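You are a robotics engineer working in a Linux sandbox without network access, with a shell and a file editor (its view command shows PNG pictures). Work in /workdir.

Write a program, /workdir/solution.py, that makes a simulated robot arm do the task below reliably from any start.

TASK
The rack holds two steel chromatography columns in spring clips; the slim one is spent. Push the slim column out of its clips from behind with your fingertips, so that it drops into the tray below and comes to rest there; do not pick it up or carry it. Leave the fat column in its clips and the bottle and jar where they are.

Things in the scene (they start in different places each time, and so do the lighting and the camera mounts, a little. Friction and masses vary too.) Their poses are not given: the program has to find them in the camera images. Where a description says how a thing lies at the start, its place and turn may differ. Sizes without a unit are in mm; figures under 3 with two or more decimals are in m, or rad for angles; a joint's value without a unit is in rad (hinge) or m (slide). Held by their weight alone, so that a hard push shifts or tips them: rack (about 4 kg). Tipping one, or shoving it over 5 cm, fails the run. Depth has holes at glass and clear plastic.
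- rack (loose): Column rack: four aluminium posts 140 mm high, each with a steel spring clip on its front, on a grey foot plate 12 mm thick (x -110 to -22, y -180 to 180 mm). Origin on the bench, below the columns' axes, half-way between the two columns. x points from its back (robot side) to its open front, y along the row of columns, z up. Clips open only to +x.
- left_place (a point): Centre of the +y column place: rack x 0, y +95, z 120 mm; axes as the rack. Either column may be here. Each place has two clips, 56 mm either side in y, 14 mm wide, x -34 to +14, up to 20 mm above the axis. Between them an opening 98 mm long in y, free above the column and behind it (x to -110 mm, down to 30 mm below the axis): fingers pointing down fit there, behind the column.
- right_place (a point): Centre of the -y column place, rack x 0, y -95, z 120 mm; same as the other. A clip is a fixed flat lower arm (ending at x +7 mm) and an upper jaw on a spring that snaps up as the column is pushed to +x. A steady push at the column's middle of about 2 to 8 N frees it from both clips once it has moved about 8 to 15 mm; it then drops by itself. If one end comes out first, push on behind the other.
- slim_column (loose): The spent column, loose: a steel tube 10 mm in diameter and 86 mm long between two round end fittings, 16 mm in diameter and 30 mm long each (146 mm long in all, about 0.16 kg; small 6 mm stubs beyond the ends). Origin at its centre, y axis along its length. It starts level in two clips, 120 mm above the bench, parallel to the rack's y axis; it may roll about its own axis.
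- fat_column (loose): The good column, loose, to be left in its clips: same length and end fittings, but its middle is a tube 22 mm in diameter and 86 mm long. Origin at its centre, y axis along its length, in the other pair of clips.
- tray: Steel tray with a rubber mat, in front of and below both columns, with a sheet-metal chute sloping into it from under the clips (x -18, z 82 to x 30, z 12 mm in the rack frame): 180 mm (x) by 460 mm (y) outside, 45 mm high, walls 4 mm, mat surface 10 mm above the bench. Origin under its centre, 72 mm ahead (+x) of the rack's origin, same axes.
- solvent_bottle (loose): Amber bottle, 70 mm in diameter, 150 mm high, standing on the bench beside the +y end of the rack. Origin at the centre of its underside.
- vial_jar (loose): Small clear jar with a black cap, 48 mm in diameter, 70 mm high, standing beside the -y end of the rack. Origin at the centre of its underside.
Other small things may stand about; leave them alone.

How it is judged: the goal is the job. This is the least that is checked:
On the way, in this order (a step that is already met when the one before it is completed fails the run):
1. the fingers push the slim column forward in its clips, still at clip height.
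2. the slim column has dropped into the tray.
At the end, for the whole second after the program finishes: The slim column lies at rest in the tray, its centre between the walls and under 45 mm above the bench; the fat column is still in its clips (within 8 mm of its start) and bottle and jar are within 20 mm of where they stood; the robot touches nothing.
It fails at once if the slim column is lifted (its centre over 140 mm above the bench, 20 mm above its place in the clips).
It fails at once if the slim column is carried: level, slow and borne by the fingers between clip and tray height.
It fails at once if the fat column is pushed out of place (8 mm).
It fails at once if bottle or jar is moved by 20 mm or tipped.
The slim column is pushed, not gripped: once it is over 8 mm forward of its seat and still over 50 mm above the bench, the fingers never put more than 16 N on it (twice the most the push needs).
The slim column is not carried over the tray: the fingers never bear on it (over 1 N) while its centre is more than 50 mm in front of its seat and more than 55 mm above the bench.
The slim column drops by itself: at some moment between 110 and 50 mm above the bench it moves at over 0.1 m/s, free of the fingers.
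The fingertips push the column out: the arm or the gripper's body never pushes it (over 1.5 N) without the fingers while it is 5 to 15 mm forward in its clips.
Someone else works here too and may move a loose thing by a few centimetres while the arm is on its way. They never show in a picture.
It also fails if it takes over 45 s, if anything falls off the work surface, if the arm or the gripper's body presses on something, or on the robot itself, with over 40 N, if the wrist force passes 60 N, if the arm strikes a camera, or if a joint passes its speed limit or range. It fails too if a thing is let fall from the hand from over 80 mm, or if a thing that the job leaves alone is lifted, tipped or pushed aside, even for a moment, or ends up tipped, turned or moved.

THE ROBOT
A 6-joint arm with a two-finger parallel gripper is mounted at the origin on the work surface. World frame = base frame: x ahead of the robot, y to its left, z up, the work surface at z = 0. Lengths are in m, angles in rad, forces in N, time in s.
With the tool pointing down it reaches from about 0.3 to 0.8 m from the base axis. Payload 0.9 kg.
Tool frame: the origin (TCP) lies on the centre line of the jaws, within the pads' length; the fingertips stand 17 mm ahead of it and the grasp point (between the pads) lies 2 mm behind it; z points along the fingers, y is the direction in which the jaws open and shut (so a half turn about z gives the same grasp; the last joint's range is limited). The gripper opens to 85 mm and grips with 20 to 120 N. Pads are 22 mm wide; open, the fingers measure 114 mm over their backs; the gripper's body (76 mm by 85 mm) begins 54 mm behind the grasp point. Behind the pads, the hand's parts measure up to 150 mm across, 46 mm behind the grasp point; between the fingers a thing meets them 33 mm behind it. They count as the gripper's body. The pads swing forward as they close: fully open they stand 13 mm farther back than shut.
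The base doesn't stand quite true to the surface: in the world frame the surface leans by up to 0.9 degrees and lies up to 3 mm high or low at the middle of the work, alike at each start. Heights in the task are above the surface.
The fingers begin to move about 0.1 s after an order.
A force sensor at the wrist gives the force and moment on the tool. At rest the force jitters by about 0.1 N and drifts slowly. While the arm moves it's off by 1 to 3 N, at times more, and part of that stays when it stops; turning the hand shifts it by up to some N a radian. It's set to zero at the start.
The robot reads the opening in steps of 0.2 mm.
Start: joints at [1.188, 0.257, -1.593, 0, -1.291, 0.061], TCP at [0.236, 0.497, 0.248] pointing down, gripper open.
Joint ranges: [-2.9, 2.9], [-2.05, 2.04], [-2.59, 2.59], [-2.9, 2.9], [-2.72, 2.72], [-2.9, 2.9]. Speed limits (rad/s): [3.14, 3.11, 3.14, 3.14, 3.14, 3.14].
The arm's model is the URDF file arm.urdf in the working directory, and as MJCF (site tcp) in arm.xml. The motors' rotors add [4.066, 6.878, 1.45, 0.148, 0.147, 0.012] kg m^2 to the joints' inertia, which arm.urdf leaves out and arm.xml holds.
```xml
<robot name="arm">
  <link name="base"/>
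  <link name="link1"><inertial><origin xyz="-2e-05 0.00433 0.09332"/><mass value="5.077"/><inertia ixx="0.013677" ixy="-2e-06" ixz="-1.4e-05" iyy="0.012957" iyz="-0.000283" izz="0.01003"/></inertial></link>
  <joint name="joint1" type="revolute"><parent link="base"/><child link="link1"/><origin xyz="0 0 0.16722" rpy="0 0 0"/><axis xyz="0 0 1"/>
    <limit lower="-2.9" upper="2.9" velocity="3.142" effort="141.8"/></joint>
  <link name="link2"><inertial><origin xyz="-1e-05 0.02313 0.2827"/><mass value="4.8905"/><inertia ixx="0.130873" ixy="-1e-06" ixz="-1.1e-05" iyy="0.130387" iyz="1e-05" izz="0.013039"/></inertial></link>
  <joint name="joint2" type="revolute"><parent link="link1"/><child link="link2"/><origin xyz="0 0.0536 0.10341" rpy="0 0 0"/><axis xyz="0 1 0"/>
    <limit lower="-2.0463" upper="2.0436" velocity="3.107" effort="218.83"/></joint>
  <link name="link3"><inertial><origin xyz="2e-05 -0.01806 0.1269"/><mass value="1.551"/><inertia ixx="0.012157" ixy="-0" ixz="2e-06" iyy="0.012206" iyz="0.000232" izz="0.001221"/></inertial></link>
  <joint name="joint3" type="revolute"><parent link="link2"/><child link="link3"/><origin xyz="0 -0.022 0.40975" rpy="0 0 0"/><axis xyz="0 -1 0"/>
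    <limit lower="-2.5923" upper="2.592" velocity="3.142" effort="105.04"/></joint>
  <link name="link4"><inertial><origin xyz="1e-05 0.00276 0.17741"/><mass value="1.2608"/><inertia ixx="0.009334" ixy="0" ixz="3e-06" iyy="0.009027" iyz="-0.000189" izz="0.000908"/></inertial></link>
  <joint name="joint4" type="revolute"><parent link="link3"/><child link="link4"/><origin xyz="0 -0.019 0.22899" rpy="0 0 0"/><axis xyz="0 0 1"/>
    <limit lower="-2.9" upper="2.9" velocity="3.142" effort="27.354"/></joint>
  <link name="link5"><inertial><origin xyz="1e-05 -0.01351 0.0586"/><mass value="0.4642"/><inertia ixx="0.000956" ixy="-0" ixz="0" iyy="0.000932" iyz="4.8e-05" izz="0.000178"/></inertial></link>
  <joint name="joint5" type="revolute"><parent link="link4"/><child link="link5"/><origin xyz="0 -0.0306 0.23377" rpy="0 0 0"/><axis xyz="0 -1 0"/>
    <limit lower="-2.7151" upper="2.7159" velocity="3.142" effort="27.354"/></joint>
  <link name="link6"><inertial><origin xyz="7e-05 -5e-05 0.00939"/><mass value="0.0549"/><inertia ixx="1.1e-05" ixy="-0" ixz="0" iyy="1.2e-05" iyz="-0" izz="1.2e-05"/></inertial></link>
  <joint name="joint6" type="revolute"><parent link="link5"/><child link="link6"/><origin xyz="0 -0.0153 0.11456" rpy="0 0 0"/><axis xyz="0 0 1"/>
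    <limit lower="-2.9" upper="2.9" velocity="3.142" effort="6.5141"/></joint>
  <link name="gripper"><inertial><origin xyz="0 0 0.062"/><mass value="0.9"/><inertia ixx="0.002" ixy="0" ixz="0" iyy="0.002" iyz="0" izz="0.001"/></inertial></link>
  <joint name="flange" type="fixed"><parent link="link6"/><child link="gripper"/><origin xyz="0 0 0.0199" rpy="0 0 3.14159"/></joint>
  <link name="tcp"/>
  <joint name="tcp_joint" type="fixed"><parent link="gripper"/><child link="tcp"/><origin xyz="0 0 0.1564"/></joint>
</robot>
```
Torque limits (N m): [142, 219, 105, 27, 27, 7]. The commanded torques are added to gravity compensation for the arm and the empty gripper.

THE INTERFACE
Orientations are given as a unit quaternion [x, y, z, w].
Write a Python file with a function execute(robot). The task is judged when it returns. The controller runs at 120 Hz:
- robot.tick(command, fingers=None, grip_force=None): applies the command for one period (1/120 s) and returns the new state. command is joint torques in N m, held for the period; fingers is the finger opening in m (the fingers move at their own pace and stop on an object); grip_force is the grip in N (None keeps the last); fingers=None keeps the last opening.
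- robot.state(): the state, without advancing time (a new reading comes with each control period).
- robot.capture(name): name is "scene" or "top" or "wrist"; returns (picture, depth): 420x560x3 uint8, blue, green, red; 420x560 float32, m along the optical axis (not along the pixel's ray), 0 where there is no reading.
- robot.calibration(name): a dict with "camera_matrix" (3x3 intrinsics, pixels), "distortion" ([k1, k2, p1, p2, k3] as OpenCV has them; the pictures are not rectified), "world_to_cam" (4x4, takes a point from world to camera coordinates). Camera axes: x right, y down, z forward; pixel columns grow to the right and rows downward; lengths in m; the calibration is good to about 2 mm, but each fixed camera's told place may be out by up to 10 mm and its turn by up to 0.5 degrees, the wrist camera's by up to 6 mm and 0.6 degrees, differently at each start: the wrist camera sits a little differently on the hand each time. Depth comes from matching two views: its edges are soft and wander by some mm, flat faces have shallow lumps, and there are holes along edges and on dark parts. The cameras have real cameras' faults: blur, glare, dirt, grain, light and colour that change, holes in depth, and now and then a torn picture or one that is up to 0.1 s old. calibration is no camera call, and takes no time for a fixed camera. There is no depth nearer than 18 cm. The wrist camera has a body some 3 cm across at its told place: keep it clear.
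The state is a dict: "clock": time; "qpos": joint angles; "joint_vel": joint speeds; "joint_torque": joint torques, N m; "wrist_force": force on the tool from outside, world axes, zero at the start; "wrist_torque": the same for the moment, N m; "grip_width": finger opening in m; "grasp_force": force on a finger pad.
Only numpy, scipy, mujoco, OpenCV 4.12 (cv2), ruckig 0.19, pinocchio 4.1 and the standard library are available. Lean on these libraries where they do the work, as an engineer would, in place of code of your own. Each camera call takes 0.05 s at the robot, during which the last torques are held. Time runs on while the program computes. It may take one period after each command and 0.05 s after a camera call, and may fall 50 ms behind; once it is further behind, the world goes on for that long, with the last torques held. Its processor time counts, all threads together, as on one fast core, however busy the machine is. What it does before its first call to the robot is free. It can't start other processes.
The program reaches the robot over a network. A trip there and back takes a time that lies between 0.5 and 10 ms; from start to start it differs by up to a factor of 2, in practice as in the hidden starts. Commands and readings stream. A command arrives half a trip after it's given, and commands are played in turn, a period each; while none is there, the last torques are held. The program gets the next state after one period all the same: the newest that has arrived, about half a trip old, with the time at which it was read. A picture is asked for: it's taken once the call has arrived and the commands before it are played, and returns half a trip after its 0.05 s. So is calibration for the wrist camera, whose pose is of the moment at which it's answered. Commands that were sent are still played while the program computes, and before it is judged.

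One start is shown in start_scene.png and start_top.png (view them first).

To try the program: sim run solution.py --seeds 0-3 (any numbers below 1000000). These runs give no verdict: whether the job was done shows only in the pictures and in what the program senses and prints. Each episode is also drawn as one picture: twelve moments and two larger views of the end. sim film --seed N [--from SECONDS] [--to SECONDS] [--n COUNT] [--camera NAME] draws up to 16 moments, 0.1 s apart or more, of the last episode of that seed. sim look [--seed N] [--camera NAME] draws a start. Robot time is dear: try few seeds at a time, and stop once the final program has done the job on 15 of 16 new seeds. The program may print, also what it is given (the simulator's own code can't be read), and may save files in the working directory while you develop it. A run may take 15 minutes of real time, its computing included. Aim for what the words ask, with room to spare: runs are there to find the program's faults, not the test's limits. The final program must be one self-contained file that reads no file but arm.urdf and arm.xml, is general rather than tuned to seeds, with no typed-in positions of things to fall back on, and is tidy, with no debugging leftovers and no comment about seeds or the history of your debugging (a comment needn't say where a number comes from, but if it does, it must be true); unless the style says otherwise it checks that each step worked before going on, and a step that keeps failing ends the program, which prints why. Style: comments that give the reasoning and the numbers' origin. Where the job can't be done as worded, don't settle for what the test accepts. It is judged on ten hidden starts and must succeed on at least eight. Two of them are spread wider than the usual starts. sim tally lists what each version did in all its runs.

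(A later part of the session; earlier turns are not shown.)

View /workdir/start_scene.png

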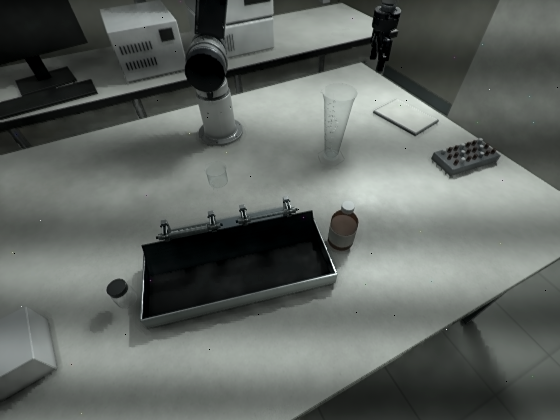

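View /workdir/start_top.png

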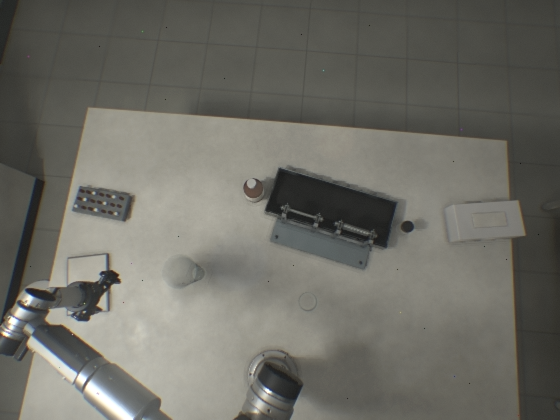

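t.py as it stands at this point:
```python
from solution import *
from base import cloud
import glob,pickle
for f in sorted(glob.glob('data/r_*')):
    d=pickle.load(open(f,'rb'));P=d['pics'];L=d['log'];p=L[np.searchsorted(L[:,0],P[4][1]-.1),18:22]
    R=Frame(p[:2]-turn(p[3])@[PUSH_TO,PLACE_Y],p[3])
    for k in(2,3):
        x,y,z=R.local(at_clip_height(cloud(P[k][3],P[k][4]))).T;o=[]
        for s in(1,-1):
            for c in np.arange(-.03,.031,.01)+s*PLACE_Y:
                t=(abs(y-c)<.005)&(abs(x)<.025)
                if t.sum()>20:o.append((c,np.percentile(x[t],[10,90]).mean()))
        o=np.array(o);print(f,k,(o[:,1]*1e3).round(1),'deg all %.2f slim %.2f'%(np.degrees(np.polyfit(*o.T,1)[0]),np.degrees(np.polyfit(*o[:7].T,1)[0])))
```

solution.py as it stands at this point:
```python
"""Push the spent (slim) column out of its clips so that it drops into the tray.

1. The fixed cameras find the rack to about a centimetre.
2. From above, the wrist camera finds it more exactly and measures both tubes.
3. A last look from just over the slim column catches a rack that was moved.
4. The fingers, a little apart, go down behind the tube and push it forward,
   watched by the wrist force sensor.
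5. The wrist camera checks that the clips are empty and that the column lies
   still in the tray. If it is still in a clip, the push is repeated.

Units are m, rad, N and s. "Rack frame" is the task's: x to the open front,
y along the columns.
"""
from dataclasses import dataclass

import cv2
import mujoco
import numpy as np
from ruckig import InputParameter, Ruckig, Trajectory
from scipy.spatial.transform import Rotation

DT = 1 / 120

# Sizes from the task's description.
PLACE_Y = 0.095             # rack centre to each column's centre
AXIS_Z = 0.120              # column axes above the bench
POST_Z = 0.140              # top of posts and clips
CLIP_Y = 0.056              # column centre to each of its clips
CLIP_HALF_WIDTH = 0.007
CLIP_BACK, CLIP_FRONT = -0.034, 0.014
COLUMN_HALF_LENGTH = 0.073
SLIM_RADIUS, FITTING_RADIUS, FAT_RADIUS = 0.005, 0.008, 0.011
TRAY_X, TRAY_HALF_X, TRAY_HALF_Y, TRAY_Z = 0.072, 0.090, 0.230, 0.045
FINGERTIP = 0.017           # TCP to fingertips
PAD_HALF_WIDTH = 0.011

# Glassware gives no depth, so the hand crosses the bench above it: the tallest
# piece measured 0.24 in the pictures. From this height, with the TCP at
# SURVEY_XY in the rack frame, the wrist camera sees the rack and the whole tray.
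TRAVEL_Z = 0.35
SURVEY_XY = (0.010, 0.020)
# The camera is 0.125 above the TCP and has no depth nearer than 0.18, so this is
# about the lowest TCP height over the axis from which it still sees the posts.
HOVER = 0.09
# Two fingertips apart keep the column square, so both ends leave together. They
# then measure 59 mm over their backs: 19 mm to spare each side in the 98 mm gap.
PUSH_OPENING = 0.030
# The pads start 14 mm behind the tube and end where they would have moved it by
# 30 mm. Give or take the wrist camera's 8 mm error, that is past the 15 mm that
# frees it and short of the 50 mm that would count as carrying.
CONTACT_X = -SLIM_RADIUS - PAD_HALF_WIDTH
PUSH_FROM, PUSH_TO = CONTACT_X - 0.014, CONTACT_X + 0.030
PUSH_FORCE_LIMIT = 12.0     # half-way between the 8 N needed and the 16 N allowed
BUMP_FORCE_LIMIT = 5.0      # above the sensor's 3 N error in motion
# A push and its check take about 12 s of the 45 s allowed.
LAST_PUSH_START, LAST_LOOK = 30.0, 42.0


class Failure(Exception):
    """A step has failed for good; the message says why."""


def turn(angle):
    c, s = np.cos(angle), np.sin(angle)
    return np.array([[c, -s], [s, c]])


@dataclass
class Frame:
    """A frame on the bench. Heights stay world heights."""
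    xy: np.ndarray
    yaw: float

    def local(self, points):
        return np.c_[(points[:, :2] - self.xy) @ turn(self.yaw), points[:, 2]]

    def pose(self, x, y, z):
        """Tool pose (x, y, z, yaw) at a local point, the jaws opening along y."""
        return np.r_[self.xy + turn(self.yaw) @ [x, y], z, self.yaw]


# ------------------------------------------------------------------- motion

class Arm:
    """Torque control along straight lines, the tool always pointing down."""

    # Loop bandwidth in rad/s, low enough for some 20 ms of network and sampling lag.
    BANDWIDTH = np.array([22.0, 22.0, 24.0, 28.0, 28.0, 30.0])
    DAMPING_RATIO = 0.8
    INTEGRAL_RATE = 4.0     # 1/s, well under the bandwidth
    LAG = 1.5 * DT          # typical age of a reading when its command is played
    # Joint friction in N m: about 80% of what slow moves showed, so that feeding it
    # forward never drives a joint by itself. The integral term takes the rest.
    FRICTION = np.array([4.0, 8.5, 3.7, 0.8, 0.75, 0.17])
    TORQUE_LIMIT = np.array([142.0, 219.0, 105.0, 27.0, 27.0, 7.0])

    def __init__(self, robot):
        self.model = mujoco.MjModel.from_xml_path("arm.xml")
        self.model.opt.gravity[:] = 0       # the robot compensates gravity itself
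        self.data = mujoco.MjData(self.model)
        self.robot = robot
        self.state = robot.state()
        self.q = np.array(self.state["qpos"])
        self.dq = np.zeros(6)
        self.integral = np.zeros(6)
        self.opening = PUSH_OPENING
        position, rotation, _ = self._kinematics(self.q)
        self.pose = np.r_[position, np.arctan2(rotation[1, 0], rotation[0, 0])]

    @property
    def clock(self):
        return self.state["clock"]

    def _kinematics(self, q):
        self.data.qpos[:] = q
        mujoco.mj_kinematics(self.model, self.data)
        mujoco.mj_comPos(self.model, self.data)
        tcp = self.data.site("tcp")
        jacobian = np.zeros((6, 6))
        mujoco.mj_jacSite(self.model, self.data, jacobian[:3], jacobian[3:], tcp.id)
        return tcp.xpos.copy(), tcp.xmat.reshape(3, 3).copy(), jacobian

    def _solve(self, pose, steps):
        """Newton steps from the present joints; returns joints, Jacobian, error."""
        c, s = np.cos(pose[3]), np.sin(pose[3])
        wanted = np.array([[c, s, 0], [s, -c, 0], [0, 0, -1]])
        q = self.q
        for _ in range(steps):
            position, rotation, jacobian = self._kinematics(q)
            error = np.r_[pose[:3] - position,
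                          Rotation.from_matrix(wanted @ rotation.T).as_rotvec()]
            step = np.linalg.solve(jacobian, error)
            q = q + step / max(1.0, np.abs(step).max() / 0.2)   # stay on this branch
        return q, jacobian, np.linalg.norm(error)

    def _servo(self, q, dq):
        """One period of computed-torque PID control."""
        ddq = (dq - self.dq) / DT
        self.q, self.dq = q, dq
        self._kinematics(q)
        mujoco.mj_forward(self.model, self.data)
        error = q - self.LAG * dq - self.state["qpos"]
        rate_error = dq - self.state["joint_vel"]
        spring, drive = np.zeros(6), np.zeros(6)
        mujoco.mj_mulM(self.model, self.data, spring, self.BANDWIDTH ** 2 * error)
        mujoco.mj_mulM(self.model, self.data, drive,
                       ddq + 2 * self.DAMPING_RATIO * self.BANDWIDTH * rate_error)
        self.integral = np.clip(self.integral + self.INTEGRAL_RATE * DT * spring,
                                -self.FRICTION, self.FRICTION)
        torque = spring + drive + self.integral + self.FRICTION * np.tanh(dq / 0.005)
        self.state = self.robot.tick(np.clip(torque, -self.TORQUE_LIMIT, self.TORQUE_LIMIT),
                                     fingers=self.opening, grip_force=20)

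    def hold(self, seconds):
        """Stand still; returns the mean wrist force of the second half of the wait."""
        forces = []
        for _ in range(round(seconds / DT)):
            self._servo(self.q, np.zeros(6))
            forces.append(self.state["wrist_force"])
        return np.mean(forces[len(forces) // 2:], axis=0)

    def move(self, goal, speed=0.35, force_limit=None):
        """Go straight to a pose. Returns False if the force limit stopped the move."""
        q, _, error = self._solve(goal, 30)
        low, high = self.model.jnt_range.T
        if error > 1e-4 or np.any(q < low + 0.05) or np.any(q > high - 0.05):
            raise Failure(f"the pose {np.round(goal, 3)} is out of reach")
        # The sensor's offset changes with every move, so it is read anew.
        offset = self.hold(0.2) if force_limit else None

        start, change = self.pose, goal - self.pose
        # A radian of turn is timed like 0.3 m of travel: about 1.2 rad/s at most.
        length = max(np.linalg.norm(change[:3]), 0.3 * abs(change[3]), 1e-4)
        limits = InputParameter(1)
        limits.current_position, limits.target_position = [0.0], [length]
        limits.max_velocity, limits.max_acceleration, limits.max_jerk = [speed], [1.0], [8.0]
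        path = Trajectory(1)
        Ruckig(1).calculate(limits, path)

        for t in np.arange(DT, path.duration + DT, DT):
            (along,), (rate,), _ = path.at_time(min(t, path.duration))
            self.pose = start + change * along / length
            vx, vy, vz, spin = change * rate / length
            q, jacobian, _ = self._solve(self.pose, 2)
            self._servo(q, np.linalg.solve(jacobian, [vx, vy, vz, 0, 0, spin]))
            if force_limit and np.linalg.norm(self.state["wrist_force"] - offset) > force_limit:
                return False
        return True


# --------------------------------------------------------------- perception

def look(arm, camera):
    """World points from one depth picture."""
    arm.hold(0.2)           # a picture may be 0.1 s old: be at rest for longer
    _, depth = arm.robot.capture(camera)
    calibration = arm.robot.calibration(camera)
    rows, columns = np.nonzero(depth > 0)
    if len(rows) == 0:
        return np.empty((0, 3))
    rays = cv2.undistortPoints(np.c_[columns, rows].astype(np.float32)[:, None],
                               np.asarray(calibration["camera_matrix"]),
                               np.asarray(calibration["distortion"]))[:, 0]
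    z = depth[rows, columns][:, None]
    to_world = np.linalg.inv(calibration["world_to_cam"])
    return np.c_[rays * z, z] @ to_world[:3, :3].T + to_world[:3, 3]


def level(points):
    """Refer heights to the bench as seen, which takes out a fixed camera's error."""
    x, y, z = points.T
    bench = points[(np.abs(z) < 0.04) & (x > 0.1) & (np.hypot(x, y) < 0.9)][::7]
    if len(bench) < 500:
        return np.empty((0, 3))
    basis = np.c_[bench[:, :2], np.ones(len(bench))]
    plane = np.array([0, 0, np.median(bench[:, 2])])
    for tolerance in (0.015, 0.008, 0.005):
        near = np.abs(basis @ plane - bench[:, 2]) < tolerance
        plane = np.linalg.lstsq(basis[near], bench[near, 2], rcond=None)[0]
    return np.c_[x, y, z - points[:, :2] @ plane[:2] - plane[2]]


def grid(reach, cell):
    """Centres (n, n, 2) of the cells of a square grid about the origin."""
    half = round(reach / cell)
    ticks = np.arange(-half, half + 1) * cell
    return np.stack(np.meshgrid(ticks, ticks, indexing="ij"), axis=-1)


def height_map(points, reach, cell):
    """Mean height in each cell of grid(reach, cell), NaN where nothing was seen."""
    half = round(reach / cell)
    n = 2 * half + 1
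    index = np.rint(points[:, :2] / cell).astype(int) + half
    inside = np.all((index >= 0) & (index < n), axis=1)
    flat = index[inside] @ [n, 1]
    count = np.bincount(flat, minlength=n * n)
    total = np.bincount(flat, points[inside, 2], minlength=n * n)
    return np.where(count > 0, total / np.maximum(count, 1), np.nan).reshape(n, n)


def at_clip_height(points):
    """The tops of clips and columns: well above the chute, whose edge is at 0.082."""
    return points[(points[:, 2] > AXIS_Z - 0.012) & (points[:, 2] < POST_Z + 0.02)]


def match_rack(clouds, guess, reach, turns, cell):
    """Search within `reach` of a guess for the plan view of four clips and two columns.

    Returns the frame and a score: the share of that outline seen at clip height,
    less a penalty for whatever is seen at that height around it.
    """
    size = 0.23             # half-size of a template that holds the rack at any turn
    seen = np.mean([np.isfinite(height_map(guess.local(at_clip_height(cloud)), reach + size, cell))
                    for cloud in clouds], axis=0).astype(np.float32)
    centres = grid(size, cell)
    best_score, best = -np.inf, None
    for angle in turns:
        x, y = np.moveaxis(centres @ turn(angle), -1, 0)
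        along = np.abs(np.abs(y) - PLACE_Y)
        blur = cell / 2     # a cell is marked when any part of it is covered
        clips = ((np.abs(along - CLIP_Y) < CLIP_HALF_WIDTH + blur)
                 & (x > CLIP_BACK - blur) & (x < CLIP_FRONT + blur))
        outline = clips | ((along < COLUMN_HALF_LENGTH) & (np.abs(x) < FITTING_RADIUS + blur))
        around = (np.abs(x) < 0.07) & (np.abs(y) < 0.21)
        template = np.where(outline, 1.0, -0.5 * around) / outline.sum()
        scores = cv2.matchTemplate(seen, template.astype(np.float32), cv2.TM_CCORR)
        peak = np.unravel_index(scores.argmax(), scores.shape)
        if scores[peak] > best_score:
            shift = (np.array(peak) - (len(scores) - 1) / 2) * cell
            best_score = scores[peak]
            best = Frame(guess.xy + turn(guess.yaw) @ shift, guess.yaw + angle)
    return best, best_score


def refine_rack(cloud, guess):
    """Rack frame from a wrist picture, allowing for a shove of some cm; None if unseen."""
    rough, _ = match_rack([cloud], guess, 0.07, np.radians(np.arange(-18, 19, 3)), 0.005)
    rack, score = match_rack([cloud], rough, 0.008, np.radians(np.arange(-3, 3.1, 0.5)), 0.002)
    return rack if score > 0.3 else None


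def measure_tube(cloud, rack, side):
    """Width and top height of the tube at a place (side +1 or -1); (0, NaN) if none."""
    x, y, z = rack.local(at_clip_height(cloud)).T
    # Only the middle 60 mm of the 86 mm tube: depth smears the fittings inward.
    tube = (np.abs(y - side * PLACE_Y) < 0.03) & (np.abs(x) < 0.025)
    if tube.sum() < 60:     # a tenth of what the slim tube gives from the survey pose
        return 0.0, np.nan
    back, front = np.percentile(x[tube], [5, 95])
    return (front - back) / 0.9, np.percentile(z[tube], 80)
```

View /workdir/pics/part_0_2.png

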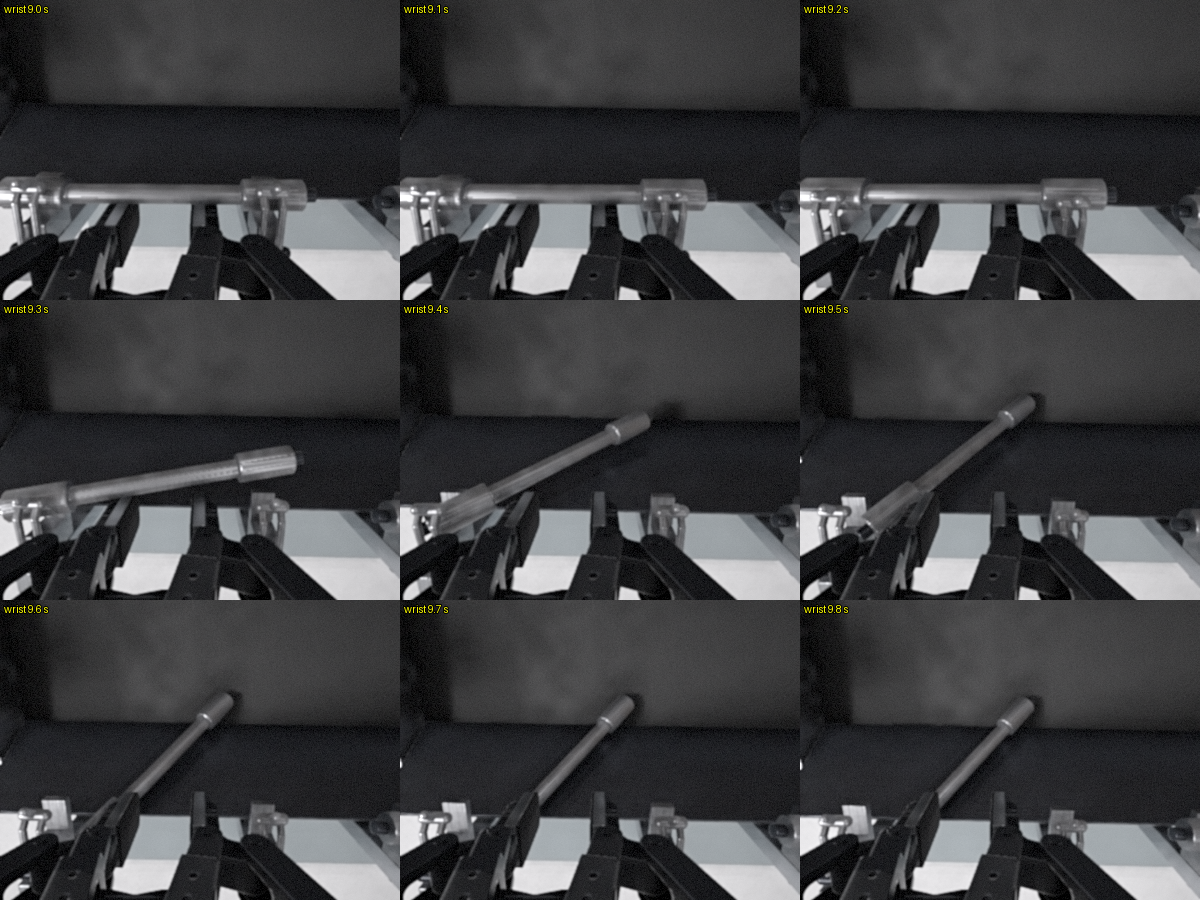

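```bash
cd /workdir; cat > edit.py <<'E'
s=open('solution.py').read()
def rep(a,b):
    global s
    assert s.count(a)==1,a
    s=s.replace(a,b)
def between(a,b,new):
    global s
    i=s.index(a);j=s.index(b,i) if b else len(s);s=s[:i]+new+s[j:]
between('4. The fingers','Units are','''4. The fingers, half open, go down behind the tube, feel for it, and push it out
   with one short stroke, watched by the wrist force sensor.
5. The wrist camera checks that the clips are empty and that the column lies
   still in the tray. If it is still in its clips, steps 2 to 5 are repeated.

''')
rep('from dataclasses','from collections import deque\nfrom dataclasses')
between('# Two fingertips apart','\n\nclass Failure','''# Two fingertips apart keep the column square to the hand, and each pushes on behind
# its own end. They measure 69 mm over their backs, which leaves 14 mm each side in
# the 98 mm gap; the wrist camera's error comes to 8 mm at most.
PUSH_OPENING = 0.040
TIP_BELOW_AXIS = 0.015      # half of the 30 mm that is free below the axis
# TCP x in the rack frame. The pads feel for the tube from 14 mm before its seen place
# to 14 mm past it, and stop 32 mm past it. Give or take the camera's 8 mm, that is
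# more than the 15 mm that frees it and less than the 50 mm that counts as carrying.
CONTACT_X = -SLIM_RADIUS - PAD_HALF_WIDTH
FEEL_FROM, FEEL_TO, PUSH_TO = CONTACT_X - 0.014, CONTACT_X + 0.014, CONTACT_X + 0.032
# An end that is free 0.1 s early falls 50 mm and swings the column round, leaving it
# propped against the rack. At this speed 2 mm of skew is only 13 ms, or 1 mm of fall.
# The acceleration brings the hand near it within the 7 mm of the clips' lower arms.
PUSH_SPEED, PUSH_ACCELERATION = 0.15, 2.0
TOUCH_FORCE = 1.2           # under the 2 N that frees the weakest clips
PUSH_FORCE_LIMIT = 14.0     # over the 8 N needed plus 3 N sensor error; 16 N is allowed
BUMP_FORCE_LIMIT = 5.0      # over the sensor's 3 N error in motion
# Clock times. An attempt and its check take about 12 s of the 45 s allowed.
LAST_ATTEMPT, LAST_LOOK = 29.0, 42.0
''')
rep('''    def move(self, goal, speed=0.35, force_limit=None):''','''    def move(self, goal, speed=0.35, acceleration=1.0, force_limit=None):''')
rep('''        limits.max_velocity, limits.max_acceleration, limits.max_jerk = [speed], [1.0], [8.0]
''','''        limits.max_velocity, limits.max_acceleration = [speed], [acceleration]
        limits.max_jerk = [acceleration / 0.05]     # a ramp as long as the servo's response
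''')
rep('''        for t in np.arange(DT''','''        forces = deque([offset] * 3, maxlen=3)      # a single noisy reading stops nothing
        for t in np.arange(DT''')
rep('''            if force_limit and np.linalg.norm(self.state["wrist_force"] - offset) > force_limit:
''','''            forces.append(self.state["wrist_force"])
            if force_limit and np.linalg.norm(np.mean(forces, axis=0) - offset) > force_limit:
''')
rep('''def look(arm, camera):
    """World points from one depth picture."""''','''@dataclass
class View:
    """One depth picture: its points and the camera's place, in the world frame."""
    points: np.ndarray
    eye: np.ndarray


def look(arm, camera):''')
between('''    calibration = arm.robot.calibration(camera)''','\n\ndef level','''    return to_view(depth, arm.robot.calibration(camera))


def to_view(depth, calibration):
    to_world = np.linalg.inv(calibration["world_to_cam"])
    eye = to_world[:3, 3]
    rows, columns = np.nonzero(depth > 0)
    if len(rows) == 0:
        return View(np.empty((0, 3)), eye)
    rays = cv2.undistortPoints(np.c_[columns, rows].astype(np.float32)[:, None],
                               np.asarray(calibration["camera_matrix"]),
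                               np.asarray(calibration["distortion"]))[:, 0]
    z = depth[rows, columns][:, None]
    return View(np.c_[rays * z, z] @ to_world[:3, :3].T + eye, eye)
''')
between('def refine_rack',None,'''def refine_rack(view, guess):
    """Rack frame from a wrist picture, allowing for a shove of some cm; None if unseen."""
    clouds = [at_clip_height(view.points)]
    rough, _ = match_rack(clouds, guess, 0.07, np.radians(np.arange(-18, 19, 3)), 0.005)
    rack, score = match_rack(clouds, rough, 0.008, np.radians(np.arange(-3, 3.1, 0.5)), 0.002)
    return rack if score > MIN_SCORE else None


def measure_tube(view, rack, side):
    """Width and top height of the tube at a place (side +1 or -1); (0, NaN) if none."""
    x, y, z = rack.local(at_clip_height(view.points)).T
    tube = (np.abs(y - side * PLACE_Y) < TUBE_WINDOW_Y) & (np.abs(x) < TUBE_WINDOW_X)
    if tube.sum() < 100:    # the slim tube covers about 1000 pixels from the survey pose
        return 0.0, np.nan
    back, front = np.percentile(x[tube], [5, 95])
    return (front - back) / 0.9, np.percentile(z[tube], 80)


def square_to_tubes(view, rack, axis_z):
    """Lay the frame's y axis on the line through both tubes; None if there is no such line.

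    The outline match is good to about a degree, which would free one end 2 mm early.
    """
    points = at_clip_height(view.points)
    # Carried along their rays to the axes' height, a tube's points lie evenly about
    # its axis, whatever its radius and the angle it is seen from.
    rays = points - view.eye
    x, y, _ = rack.local(view.eye + rays * (axis_z - view.eye[2]) / rays[:, 2:]).T
    step = 0.01
    offsets = np.arange(-TUBE_WINDOW_Y + step / 2, TUBE_WINDOW_Y, step)
    middles = []
    for station in np.r_[offsets - PLACE_Y, offsets + PLACE_Y]:
        across = x[(np.abs(y - station) < step / 2) & (np.abs(x) < TUBE_WINDOW_X)]
        if len(across) > 30:
            middles.append((station, np.percentile(across, [10, 90]).mean()))
    # Holes in the depth shift a slice's middle: drop the worst until all fit to 1 mm.
    while len(middles) >= 6:
        ys, xs = np.transpose(middles)
        slope, shift = np.polyfit(ys, xs, 1)
        misfit = np.abs(slope * ys + shift - xs)
        if misfit.max() < 0.001:
            return Frame(rack.pose(shift, 0, 0)[:2], rack.yaw - np.arctan(slope))
        del middles[misfit.argmax()]
    return None


def find_fallen_column(before, after, rack):
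    """Middle of the top of a long thing that is new in the tray (rack frame), or None.

    Both views are from the same pose, so chute, walls and camera errors cancel.
    """
    reach, cell = 0.24, 0.003
    old, new = (height_map(rack.local(view.points), reach, cell) for view in (before, after))
    centres = grid(reach, cell)
    in_tray = np.all(np.abs(centres - [TRAY_X, 0]) < [TRAY_HALF_X, TRAY_HALF_Y], axis=-1)
    # Lying on its fittings the tube's top is 13 mm up; soft depth shows less of it.
    risen = (in_tray & (new - old > 0.005)).astype(np.uint8)
    risen = cv2.morphologyEx(risen, cv2.MORPH_CLOSE, np.ones((3, 3), np.uint8))   # holes
    risen = cv2.medianBlur(risen, 3)                                    # wandering edges
    count, labels = cv2.connectedComponents(cv2.dilate(risen, np.ones((7, 7), np.uint8)))
    if count < 2:
        return None
    blob = (risen > 0) & (labels == np.bincount(labels[risen > 0]).argmax())
    _, sides, _ = cv2.minAreaRect(centres[blob].astype(np.float32))
    if max(sides) < COLUMN_HALF_LENGTH:
        return None
    return np.r_[centres[blob].mean(axis=0), np.nanmean(new[blob])]


# ------------------------------------------------------------------ the job

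@dataclass
class Survey:
    """What the wrist camera found from above."""
    rack: Frame
    slim_side: int          # +1 or -1: the sign of the slim column's y
    axis_z: float           # world height of the columns' axes
    pose: np.ndarray        # the tool's pose for the picture
    view: View


def find_rack(arm):
    """Rough rack frame from the fixed cameras: anywhere ahead, its back to the robot."""
    ahead = Frame(np.array([0.5, 0.0]), 0.0)    # centre of a window over the arm's reach
    for _ in range(4):
        clouds = [level(look(arm, camera).points) for camera in ("top", "scene")]
        rack, score = match_rack(clouds, ahead, 0.4, np.radians(np.arange(-75, 76, 3)), 0.005)
        if score > MIN_SCORE:
            return rack
    raise Failure("the fixed cameras do not show the rack")


def survey_rack(arm, guess):
    """Look from above until the rack is found and just one of its tubes is fat."""
    # Each new try stands a little aside, which moves glare and holes in the depth.
    for dx, dy in ((0, 0), (0, 0), (-0.02, 0.02), (-0.02, -0.02), (0.01, 0)):
        pose = guess.pose(SURVEY_XY[0] + dx, SURVEY_XY[1] + dy, TRAVEL_Z)
        arm.move(pose)
        view = look(arm, "wrist")
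        rack = refine_rack(view, guess)
        if rack is None:
            continue
        off_centre, guess = np.linalg.norm(rack.xy - guess.xy), rack
        if off_centre > 0.02:       # part of the tray would be out of the picture
            continue
        tubes = {side: measure_tube(view, rack, side) for side in (1, -1)}
        fat = [side for side, (width, _) in tubes.items() if width > FAT_WIDTH]
        if len(fat) != 1:
            continue
        # The camera and the bench's height are each out by some mm: weigh them equally.
        seen_z = tubes[fat[0]][1] - FAT_RADIUS
        rack = square_to_tubes(view, rack, seen_z)
        if rack is not None:
            return Survey(rack, -fat[0], (seen_z + AXIS_Z) / 2, pose, view)
    raise Failure("the wrist camera does not show the rack with exactly one fat column")


def still_as_surveyed(arm, survey):
    """From just above the slim column: is the rack unmoved, and this tube not the fat one?"""
    for _ in range(2):
        view = look(arm, "wrist")
        rack = refine_rack(view, survey.rack)
        # An unmoved rack matches again to about 3 mm and 1.5 degrees.
        if (rack is not None
                and np.linalg.norm(rack.xy - survey.rack.xy) < 0.006
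                and abs(rack.yaw - survey.rack.yaw) < np.radians(2.5)
                and measure_tube(view, rack, survey.slim_side)[0] < FAT_WIDTH):
            return True
    return False


def push_column(arm, survey):
    """One try at the push, ending above the rack. Returns what went wrong, or None."""
    def at(x, z):
        return survey.rack.pose(x, survey.slim_side * PLACE_Y, survey.axis_z + z)

    down = FINGERTIP - TIP_BELOW_AXIS
    clear = POST_Z - AXIS_Z + FINGERTIP + 0.013     # fingertips 13 mm over the posts
    arm.move(at(FEEL_FROM, HOVER))
    if not still_as_surveyed(arm, survey):
        return "the rack is not as it was seen from above"

    arm.move(at(FEEL_FROM, clear))
    trouble = None
    if not arm.move(at(FEEL_FROM, down), 0.035, 0.3, BUMP_FORCE_LIMIT):
        trouble = "the fingers met something on the way down"
    else:
        if arm.move(at(FEEL_TO, down), 0.015, 0.1, TOUCH_FORCE):
            trouble = "the fingers did not feel the column"
        elif not arm.move(at(PUSH_TO, down), PUSH_SPEED, PUSH_ACCELERATION, PUSH_FORCE_LIMIT):
            trouble = "the push met more force than the clips should need"
        # Back first, then up, so that nothing still in the clips is dragged upward.
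        arm.move(at(FEEL_FROM, down), 0.08)
    arm.move(at(FEEL_FROM, HOVER))
    return trouble


def confirm_in_tray(arm, survey):
    """Watch until the slim column lies still in the tray and the fat one is in its clips."""
    recent = deque(maxlen=3)
    trouble = "there was no time left to check the tray"
    deadline = min(arm.clock + 15.0, LAST_LOOK)
    while arm.clock < deadline:
        view = look(arm, "wrist")
        column = find_fallen_column(survey.view, view, survey.rack)
        fat_width, fat_top = measure_tube(view, survey.rack, -survey.slim_side)
        bench_z = fat_top - FAT_RADIUS - AXIS_Z     # as this camera sees it
        if fat_width < FAT_WIDTH:
            trouble = "the fat column is not seen in its clips"
        elif column is None:
            trouble = "the slim column has left its clips but is not seen in the tray"
        elif column[2] - SLIM_RADIUS - bench_z > TRAY_Z:
            trouble = "the slim column is propped up, not lying in the tray"
        else:
            trouble = "the slim column is still rolling in the tray"
            recent.append(column[:2])
            # Three looks span over a second; 4 mm covers the noise of its seen centre.
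            if len(recent) == recent.maxlen and np.ptp(recent, axis=0).max() < 0.004:
                return
        arm.hold(0.4)
    raise Failure(trouble)


def eject_slim_column(arm):
    rack = find_rack(arm)
    arm.move(np.r_[arm.pose[:2], TRAVEL_Z, arm.pose[3]])
    while True:
        survey = survey_rack(arm, rack)
        trouble = push_column(arm, survey)
        arm.move(survey.pose)
        view = look(arm, "wrist")
        rack = refine_rack(view, survey.rack) or survey.rack
        if measure_tube(view, rack, survey.slim_side)[0] == 0:
            confirm_in_tray(arm, survey)
            return
        trouble = trouble or "the slim column is still at its clips after the push"
        if arm.clock > LAST_ATTEMPT:
            raise Failure(f"{trouble}, and there is no time for another try")
        print(f"Trying again: {trouble}.")


def execute(robot):
    arm = Arm(robot)
    try:
        eject_slim_column(arm)
        print("Done: the slim column lies still in the tray and the fat one is in its clips.")
    except Failure as failure:
        print(f"Stopped: {failure}.")
    arm.hold(0.2)
''')
rep('''# Clock times.''','''
# A rack scores 0.4 to 0.8 in match_rack, the least when half of it is out of view.
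MIN_SCORE = 0.25
FAT_WIDTH = 0.015           # in the depth picture the tubes measure about 9 and 20 mm
# Half-sizes of the part of a place in which a tube is measured: the middle 70 mm of
# its 86 mm, because depth smears the fittings inward.
TUBE_WINDOW_X, TUBE_WINDOW_Y = 0.025, 0.035

# Clock times.''')
open('solution.py','w').write(s)
E
python3 edit.py; cat > t.py <<'E'
from solution import *
import glob,pickle
for f in sorted(glob.glob('data/r_*')):
    d=pickle.load(open(f,'rb'));P=d['pics'];L=d['log'];p=L[np.searchsorted(L[:,0],P[4][1]-.1),18:22]
    R=Frame(p[:2]-turn(p[3])@[.014,PLACE_Y],p[3]);V=[to_view(*q[3:]) for q in P]
    z=measure_tube(V[2],R,-1)[1]-.011
    print(f,[np.degrees(square_to_tubes(V[k],R,z).yaw-R.yaw).round(2) for k in(2,3)])
    for v in V[5:]: print('  ',np.round(find_fallen_column(V[2],v,R),4),measure_tube(v,R,1))
for f in sorted(glob.glob('data/p1*')):
    d=pickle.load(open(f,'rb'));r=Frame(np.array(d['rack'][:2]),d['rack'][2])
    for n in('far','mid'):
        o=[];V=[to_view(q[1],d[n+'_cal']) for q in d[n]]
        for v in V:
            R=refine_rack(v,r);z=max(measure_tube(v,R,s) for s in(1,-1))[1]-.011;o.append(np.degrees(square_to_tubes(v,R,z).yaw))
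        print(n,np.round(o,2),find_fallen_column(V[0],V[1],R))
E
python3 t.py
```

```text
data/r_61805.pkl [np.float64(1.03), np.float64(0.77)]
   [0.0685 0.0486 0.0516] (0.0, nan)
   [0.0689 0.049  0.0507] (0.0, nan)
   [0.0678 0.049  0.0516] (0.0, nan)
   [0.0711 0.0491 0.0477] (0.0, nan)
data/r_65347.pkl [np.float64(-1.12), np.float64(-1.15)]
   [0.0291 0.0804 0.0478] (0.0, nan)
   [0.0285 0.0781 0.0499] (0.0, nan)
   [0.0303 0.0784 0.0467] (0.0, nan)
   [0.0293 0.0807 0.0469] (0.0, nan)
data/r_66569.pkl [np.float64(-0.32), np.float64(-0.3)]
   [0.1516 0.1399 0.0266] (0.0, nan)
   [0.1517 0.1331 0.0261] (0.0, nan)
   [0.1516 0.1404 0.0258] (0.0, nan)
   [0.1515 0.136  0.026 ] (0.0, nan)
far [-8.66 -8.78 -8.73] None
mid [-8.67 -8.76 -8.76] None
far [-4.78 -4.85 -4.8 ] None
mid [-4.83 -4.86 -4.82] None
far [-16.35 -16.37 -16.44] None
mid [-16.37 -16.45 -16.4 ] None
```

```bash
cd /workdir; head -8 edit.py > ed_head.py; cp ed_head.py e2.py; cat >> e2.py <<'E'
rep('''def find_fallen_column(before, after, rack):
    """Middle of the top of a long thing that is new in the tray (rack frame), or None.
''','''@dataclass
class FallenColumn:
    centre: np.ndarray      # x and y in the rack frame
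    across: np.ndarray      # unit vector of the way it could roll
    top: float              # world height of its highest part


def find_fallen_column(before, after, rack):
    """The long thing that is new in the tray, or None.
''')
between('    _, sides, _ = cv2.minAreaRect','\n\n# ----','''    (centre,), (along, across) = cv2.PCACompute(centres[blob], None)
    if np.ptp(centres[blob] @ along) < COLUMN_HALF_LENGTH:
        return None
    return FallenColumn(centre, across, np.nanpercentile(new[blob], 95))
''')
rep('''    count, labels = cv2.connectedComponents(cv2.dilate(risen, np.ones((7, 7), np.uint8)))
    if count < 2:
        return None
    blob = (risen > 0) & (labels == np.bincount(labels[risen > 0]).argmax())
''','''    _, labels = cv2.connectedComponents(cv2.dilate(risen, np.ones((7, 7), np.uint8)))
    blob = (risen > 0) & (labels == np.bincount(labels[risen > 0], minlength=1).argmax())
    if blob.sum() < 40:     # the column's outline covers about 200 cells
        return None
''')
rep('''        elif column[2] - SLIM_RADIUS - bench_z > TRAY_Z:
''','''        elif column.top - bench_z > PROPPED_Z:
''')
rep('''            recent.append(column[:2])
            # Three looks span over a second; 4 mm covers the noise of its seen centre.
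            if len(recent) == recent.maxlen and np.ptp(recent, axis=0).max() < 0.004:
''','''            recent.append(column.centre)
            # Three looks span over a second. Across the column its centre is seen to 1 mm.
            if len(recent) == recent.maxlen and np.ptp(np.dot(recent, column.across)) < 0.002:
''')
rep('TRAY_X, TRAY_HALF_X, TRAY_HALF_Y, TRAY_Z = 0.072, 0.090, 0.230, 0.045','TRAY_X, TRAY_HALF_X, TRAY_HALF_Y = 0.072, 0.090, 0.230')
rep('''
# Clock times.''','''# With one end on the mat and the other's top this high, the column's centre is at 40 mm;
# it must be under 45.
PROPPED_Z = 0.070

# Clock times.''')
open('solution.py','w').write(s)
E
python3 e2.py; sed -i 's/np.round(find_fallen_column(V\[2\],v,R),4)/find_fallen_column(V[2],v,R)/' t.py; python3 t.py | head -15
cat >> rec.txt <<'E'
_mv=Arm.move
def _m(s,goal,speed=.35,acceleration=1.,force_limit=None):
    n=len(s.robot.log);ok=_mv(s,goal,speed,acceleration,force_limit)
    if force_limit:
        L=np.array(s.robot.log[n:]);F=np.linalg.norm(L[24:,7:10]-L[12:24,7:10].mean(0),axis=1)
        print('t %.2f lim %.1f done %s left %.1f mm peak %.1f N pad %.1f'%(s.clock,force_limit,ok,1e3*np.linalg.norm((goal-s.pose)[:3]),F.max(),L[:,11].max()))
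    return ok
Arm.move=_m
_sv=survey_rack
def survey_rack(a,g):
    s=_sv(a,g);print('t %.1f rack'%a.clock,s.rack.xy.round(3),'yaw %.1f side %d z %.4f shift'%(np.degrees(s.rack.yaw),s.slim_side,s.axis_z),((s.rack.xy-g.xy)*1e3).round());return s
_ff=find_fallen_column
def find_fallen_column(*a):
    c=_ff(*a);print(c and (np.r_[c.centre,c.top]*1e3).round(),end=' ');return c
E
mkdir -p old; mv data/r_* old/; cat solution.py rec.txt > dbg.py; sim run dbg.py --seeds 0,2
```

```text
data/r_61805.pkl [np.float64(1.03), np.float64(0.77)]
   FallenColumn(centre=array([0.0685    , 0.04858974]), across=array([0.05552939, 0.99845705]), top=np.float64(0.08809997922973917)) (0.0, nan)
   FallenColumn(centre=array([0.06890948, 0.04903448]), across=array([0.08484306, 0.99639433]), top=np.float64(0.08350683757894341)) (0.0, nan)
   FallenColumn(centre=array([0.06784615, 0.04897436]), across=array([0.0711654 , 0.99746453]), top=np.float64(0.08323627432037768)) (0.0, nan)
   FallenColumn(centre=array([0.07113717, 0.0490885 ]), across=array([0.0838482 , 0.99647854]), top=np.float64(0.08102645303801628)) (0.0, nan)
data/r_65347.pkl [np.float64(-1.12), np.float64(-1.15)]
   FallenColumn(centre=array([0.0290597, 0.0804403]), across=array([0.76411089, 0.64508492]), top=np.float64(0.10295400837425255)) (0.0, nan)
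   FallenColumn(centre=array([0.02852083, 0.07808333]), across=array([0.79572821, 0.60565388]), top=np.float64(0.10365926932802384)) (0.0, nan)
   FallenColumn(centre=array([0.03034783, 0.07843478]), across=array([0.74968829, 0.6617911 ]), top=np.float64(0.10081675191966125)) (0.0, nan)
   FallenColumn(centre=array([0.02934965, 0.08066434]), across=array([0.76097046, 0.64878653]), top=np.float64(0.10269760967332837)) (0.0, nan)
data/r_66569.pkl [np.float64(-0.32), np.float64(-0.3)]
   FallenColumn(centre=array([0.15164234, 0.13986131]), across=array([0.99997563, 0.00698116]), top=np.float64(0.04119378380951157)) (0.0, nan)
   FallenColumn(centre=array([0.15168379, 0.13305534]), across=array([0.99998511, 0.00545663]), top=np.float64(0.03714053811017691)) (0.0, nan)
   FallenColumn(centre=array([0.15163529, 0.14036471]), across=array([ 0.99995481, -0.00950645]), top=np.float64(0.037960696149747106)) (0.0, nan)
   FallenColumn(centre=array([0.15145607, 0.13601674]), across=array([ 0.9999989, -0.0014863]), top=np.float64(0.03844156602050748)) (0.0, nan)
seed 0: ran (14.84 s, 0.17 s of it while the program computed)
  peaks (forces smoothed over 0.04 s; joint_speed as a share of its limit): {'wrist_N': 5.53, 'joint_speed': 0.23}
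  printed:
    t 3.6 rack [ 0.599 -0.008] yaw -19.0 side 1 z 0.1218 shift [-1.  2.]
    t 7.12 lim 5.0 done True left 0.0 mm peak 1.2 N pad 0.0
    t 8.82 lim 1.2 done False left 7.0 mm peak 2.2 N pad 1.0
    t 9.31 lim 14.0 done True left 0.0 mm peak 6.1 N pad 2.6
    [152.  81.  41.] [152.  81.  41.] [152.  81.  39.] Done: the slim column lies still in the tray and the fat one is in its clips.
    tag 61805
seed 2: ran (14.96 s, 0.21 s of it while the program computed)
  peaks (forces smoothed over 0.04 s; joint_speed as a share of its limit): {'wrist_N': 5.86, 'joint_speed': 0.24}
  printed:
    t 3.7 rack [ 0.588 -0.077] yaw -16.5 side 1 z 0.1209 shift [-2. -7.]
    t 7.21 lim 5.0 done True left 0.0 mm peak 1.1 N pad 0.0
    t 8.89 lim 1.2 done False left 7.2 mm peak 2.0 N pad 1.1
    t 9.39 lim 14.0 done True left 0.0 mm peak 6.2 N pad 2.8
    [147.  84.  29.] [148.  84.  29.] [148.  85.  29.] Done: the slim column lies still in the tray and the fat one is in its clips.
    tag 65347
seed 0 drawn, picture: /workdir/pics/film_12_0.png
seed 2 drawn, picture: /workdir/pics/film_12_2.png
2 run
```

```bash
cd /workdir; cat solution.py rec.txt > skew.py; cat >> skew.py <<'E'
_pc=push_column;_n=[]
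def push_column(a,s):
    from dataclasses import replace
    global still_as_surveyed
    keep=still_as_surveyed;still_as_surveyed=lambda *x:True
    r=Frame(s.rack.xy,s.rack.yaw+np.radians(1.5)) if _n else Frame(s.rack.pose(0,.03,0)[:2],s.rack.yaw)
    _n.append(1);t=_pc(a,replace(s,rack=r));still_as_surveyed=keep;return t
E
sim run skew.py --seeds 3-4
```

```text
seed 3: ran (19.22 s, 0.28 s of it while the program computed)
  peaks (forces smoothed over 0.04 s; joint_speed as a share of its limit): {'wrist_N': 6.3, 'joint_speed': 0.25}
  printed:
    t 3.2 rack [0.463 0.052] yaw 3.4 side 1 z 0.1223 shift [3. 2.]
    t 5.52 lim 5.0 done False left 30.2 mm peak 16.7 N pad 9.3
    Trying again: the fingers met something on the way down.
    t 7.8 rack [0.463 0.052] yaw 3.4 side 1 z 0.1223 shift [-0. -0.]
    t 10.94 lim 5.0 done True left 0.0 mm peak 1.1 N pad 0.0
    t 12.47 lim 1.2 done False left 9.5 mm peak 2.0 N pad 0.9
    t 12.98 lim 14.0 done True left 0.0 mm peak 6.2 N pad 2.7
    [138. 134.  33.] [140. 128.  33.] [141. 127.  33.] [139. 134.  33.] Done: the slim column lies still in the tray and the fat one is in its clips.
    tag 29754
seed 4: ran (18.52 s, 0.23 s of it while the program computed)
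  peaks (forces smoothed over 0.04 s; joint_speed as a share of its limit): {'wrist_N': 7.69, 'joint_speed': 0.24}
  printed:
    t 3.4 rack [0.514 0.002] yaw -16.5 side 1 z 0.1179 shift [ 9. -3.]
    t 5.53 lim 5.0 done False left 36.3 mm peak 17.9 N pad 8.9
    Trying again: the fingers met something on the way down.
    t 7.7 rack [0.513 0.001] yaw -16.5 side 1 z 0.1176 shift [-1.  0.]
    t 10.92 lim 5.0 done True left 0.0 mm peak 1.2 N pad 0.0
    t 12.47 lim 1.2 done False left 9.1 mm peak 1.8 N pad 0.9
    t 12.98 lim 14.0 done True left 0.0 mm peak 7.0 N pad 2.9
    [133. 143.  23.] [133. 145.  23.] [132. 147.  24.] Done: the slim column lies still in the tray and the fat one is in its clips.
    tag 14960
seed 3 drawn, picture: /workdir/pics/film_14_3.png
seed 4 drawn, picture: /workdir/pics/film_14_4.png
2 run
```

```bash
cd /workdir; sed -n 1,80p solution.py; awk 'length>100' solution.py; sim run solution.py --seeds 100-107
```

```text
"""Push the spent (slim) column out of its clips so that it drops into the tray.

1. The fixed cameras find the rack to about a centimetre.
2. From above, the wrist camera finds it more exactly and measures both tubes.
3. A last look from just over the slim column catches a rack that was moved.
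4. The fingers, half open, go down behind the tube, feel for it, and push it out
   with one short stroke, watched by the wrist force sensor.
5. The wrist camera checks that the clips are empty and that the column lies
   still in the tray. If it is still in its clips, steps 2 to 5 are repeated.

Units are m, rad, N and s. "Rack frame" is the task's: x to the open front,
y along the columns.
"""
from collections import deque
from dataclasses import dataclass

import cv2
import mujoco
import numpy as np
from ruckig import InputParameter, Ruckig, Trajectory
from scipy.spatial.transform import Rotation

DT = 1 / 120

# Sizes from the task's description.
PLACE_Y = 0.095             # rack centre to each column's centre
AXIS_Z = 0.120              # column axes above the bench
POST_Z = 0.140              # top of posts and clips
CLIP_Y = 0.056              # column centre to each of its clips
CLIP_HALF_WIDTH = 0.007
CLIP_BACK, CLIP_FRONT = -0.034, 0.014
COLUMN_HALF_LENGTH = 0.073
SLIM_RADIUS, FITTING_RADIUS, FAT_RADIUS = 0.005, 0.008, 0.011
TRAY_X, TRAY_HALF_X, TRAY_HALF_Y = 0.072, 0.090, 0.230
FINGERTIP = 0.017           # TCP to fingertips
PAD_HALF_WIDTH = 0.011

# Glassware gives no depth, so the hand crosses the bench above it: the tallest
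# piece measured 0.24 in the pictures. From this height, with the TCP at
# SURVEY_XY in the rack frame, the wrist camera sees the rack and the whole tray.
TRAVEL_Z = 0.35
SURVEY_XY = (0.010, 0.020)
# The camera is 0.125 above the TCP and has no depth nearer than 0.18, so this is
# about the lowest TCP height over the axis from which it still sees the posts.
HOVER = 0.09
# Two fingertips apart keep the column square to the hand, and each pushes on behind
# its own end. They measure 69 mm over their backs, which leaves 14 mm each side in
# the 98 mm gap; the wrist camera's error comes to 8 mm at most.
PUSH_OPENING = 0.040
TIP_BELOW_AXIS = 0.015      # half of the 30 mm that is free below the axis
# TCP x in the rack frame. The pads feel for the tube from 14 mm before its seen place
# to 14 mm past it, and stop 32 mm past it. Give or take the camera's 8 mm, that is
# more than the 15 mm that frees it and less than the 50 mm that counts as carrying.
CONTACT_X = -SLIM_RADIUS - PAD_HALF_WIDTH
FEEL_FROM, FEEL_TO, PUSH_TO = CONTACT_X - 0.014, CONTACT_X + 0.014, CONTACT_X + 0.032
# An end that is free 0.1 s early falls 50 mm and swings the column round, leaving it
# propped against the rack. At this speed 2 mm of skew is only 13 ms, or 1 mm of fall.
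# The acceleration brings the hand near it within the 7 mm of the clips' lower arms.
PUSH_SPEED, PUSH_ACCELERATION = 0.15, 2.0
TOUCH_FORCE = 1.2           # under the 2 N that frees the weakest clips
PUSH_FORCE_LIMIT = 14.0     # over the 8 N needed plus 3 N sensor error; 16 N is allowed
BUMP_FORCE_LIMIT = 5.0      # over the sensor's 3 N error in motion

# A rack scores 0.4 to 0.8 in match_rack, the least when half of it is out of view.
MIN_SCORE = 0.25
FAT_WIDTH = 0.015           # in the depth picture the tubes measure about 9 and 20 mm
# Half-sizes of the part of a place in which a tube is measured: the middle 70 mm of
# its 86 mm, because depth smears the fittings inward.
TUBE_WINDOW_X, TUBE_WINDOW_Y = 0.025, 0.035
# With one end on the mat and the other's top this high, the column's centre is at 40 mm;
# it must be under 45.
PROPPED_Z = 0.070

# Clock times. An attempt and its check take about 12 s of the 45 s allowed.
LAST_ATTEMPT, LAST_LOOK = 29.0, 42.0


class Failure(Exception):
    """A step has failed for good; the message says why."""

seed 100: ran (14.67 s, 0.21 s of it while the program computed)
  peaks (forces smoothed over 0.04 s; joint_speed as a share of its limit): {'wrist_N': 5.56, 'joint_speed': 0.3}
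  printed:
    Done: the slim column lies still in the tray and the fat one is in its clips.
seed 101: ran (14.58 s, 0.24 s of it while the program computed)
  peaks (forces smoothed over 0.04 s; joint_speed as a share of its limit): {'wrist_N': 5.14, 'joint_speed': 0.23}
  printed:
    Done: the slim column lies still in the tray and the fat one is in its clips.
seed 102: ran (14.44 s, 0.23 s of it while the program computed)
  peaks (forces smoothed over 0.04 s; joint_speed as a share of its limit): {'wrist_N': 5.33, 'joint_speed': 0.28}
  printed:
    Done: the slim column lies still in the tray and the fat one is in its clips.
seed 103: ran (15.11 s, 0.23 s of it while the program computed)
  peaks (forces smoothed over 0.04 s; joint_speed as a share of its limit): {'wrist_N': 5.59, 'joint_speed': 0.27}
  printed:
    Done: the slim column lies still in the tray and the fat one is in its clips.
seed 104: ran (14.37 s, 0.23 s of it while the program computed)
  peaks (forces smoothed over 0.04 s; joint_speed as a share of its limit): {'wrist_N': 5.65, 'joint_speed': 0.28}
  printed:
    Done: the slim column lies still in the tray and the fat one is in its clips.
seed 105: ran (14.31 s, 0.22 s of it while the program computed)
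  peaks (forces smoothed over 0.04 s; joint_speed as a share of its limit): {'wrist_N': 5.5, 'joint_speed': 0.23}
  printed:
    Done: the slim column lies still in the tray and the fat one is in its clips.
seed 106: ran (14.97 s, 0.21 s of it while the program computed)
  peaks (forces smoothed over 0.04 s; joint_speed as a share of its limit): {'wrist_N': 5.41, 'joint_speed': 0.27}
  printed:
    Done: the slim column lies still in the tray and the fat one is in its clips.
seed 107: ran (14.34 s, 0.24 s of it while the program computed)
  peaks (forces smoothed over 0.04 s; joint_speed as a share of its limit): {'wrist_N': 5.59, 'joint_speed': 0.24}
  printed:
    Done: the slim column lies still in the tray and the fat one is in its clips.
seed 100 drawn, picture: /workdir/pics/film_22_100.png
seed 101 drawn, picture: /workdir/pics/film_22_101.png
seed 102 drawn, picture: /workdir/pics/film_22_102.png
seed 103 drawn, picture: /workdir/pics/film_22_103.png
seed 104 drawn, picture: /workdir/pics/film_22_104.png
seed 105 drawn, picture: /workdir/pics/film_22_105.png
seed 106 drawn, picture: /workdir/pics/film_22_106.png
seed 107 drawn, picture: /workdir/pics/film_22_107.png
8 run
```

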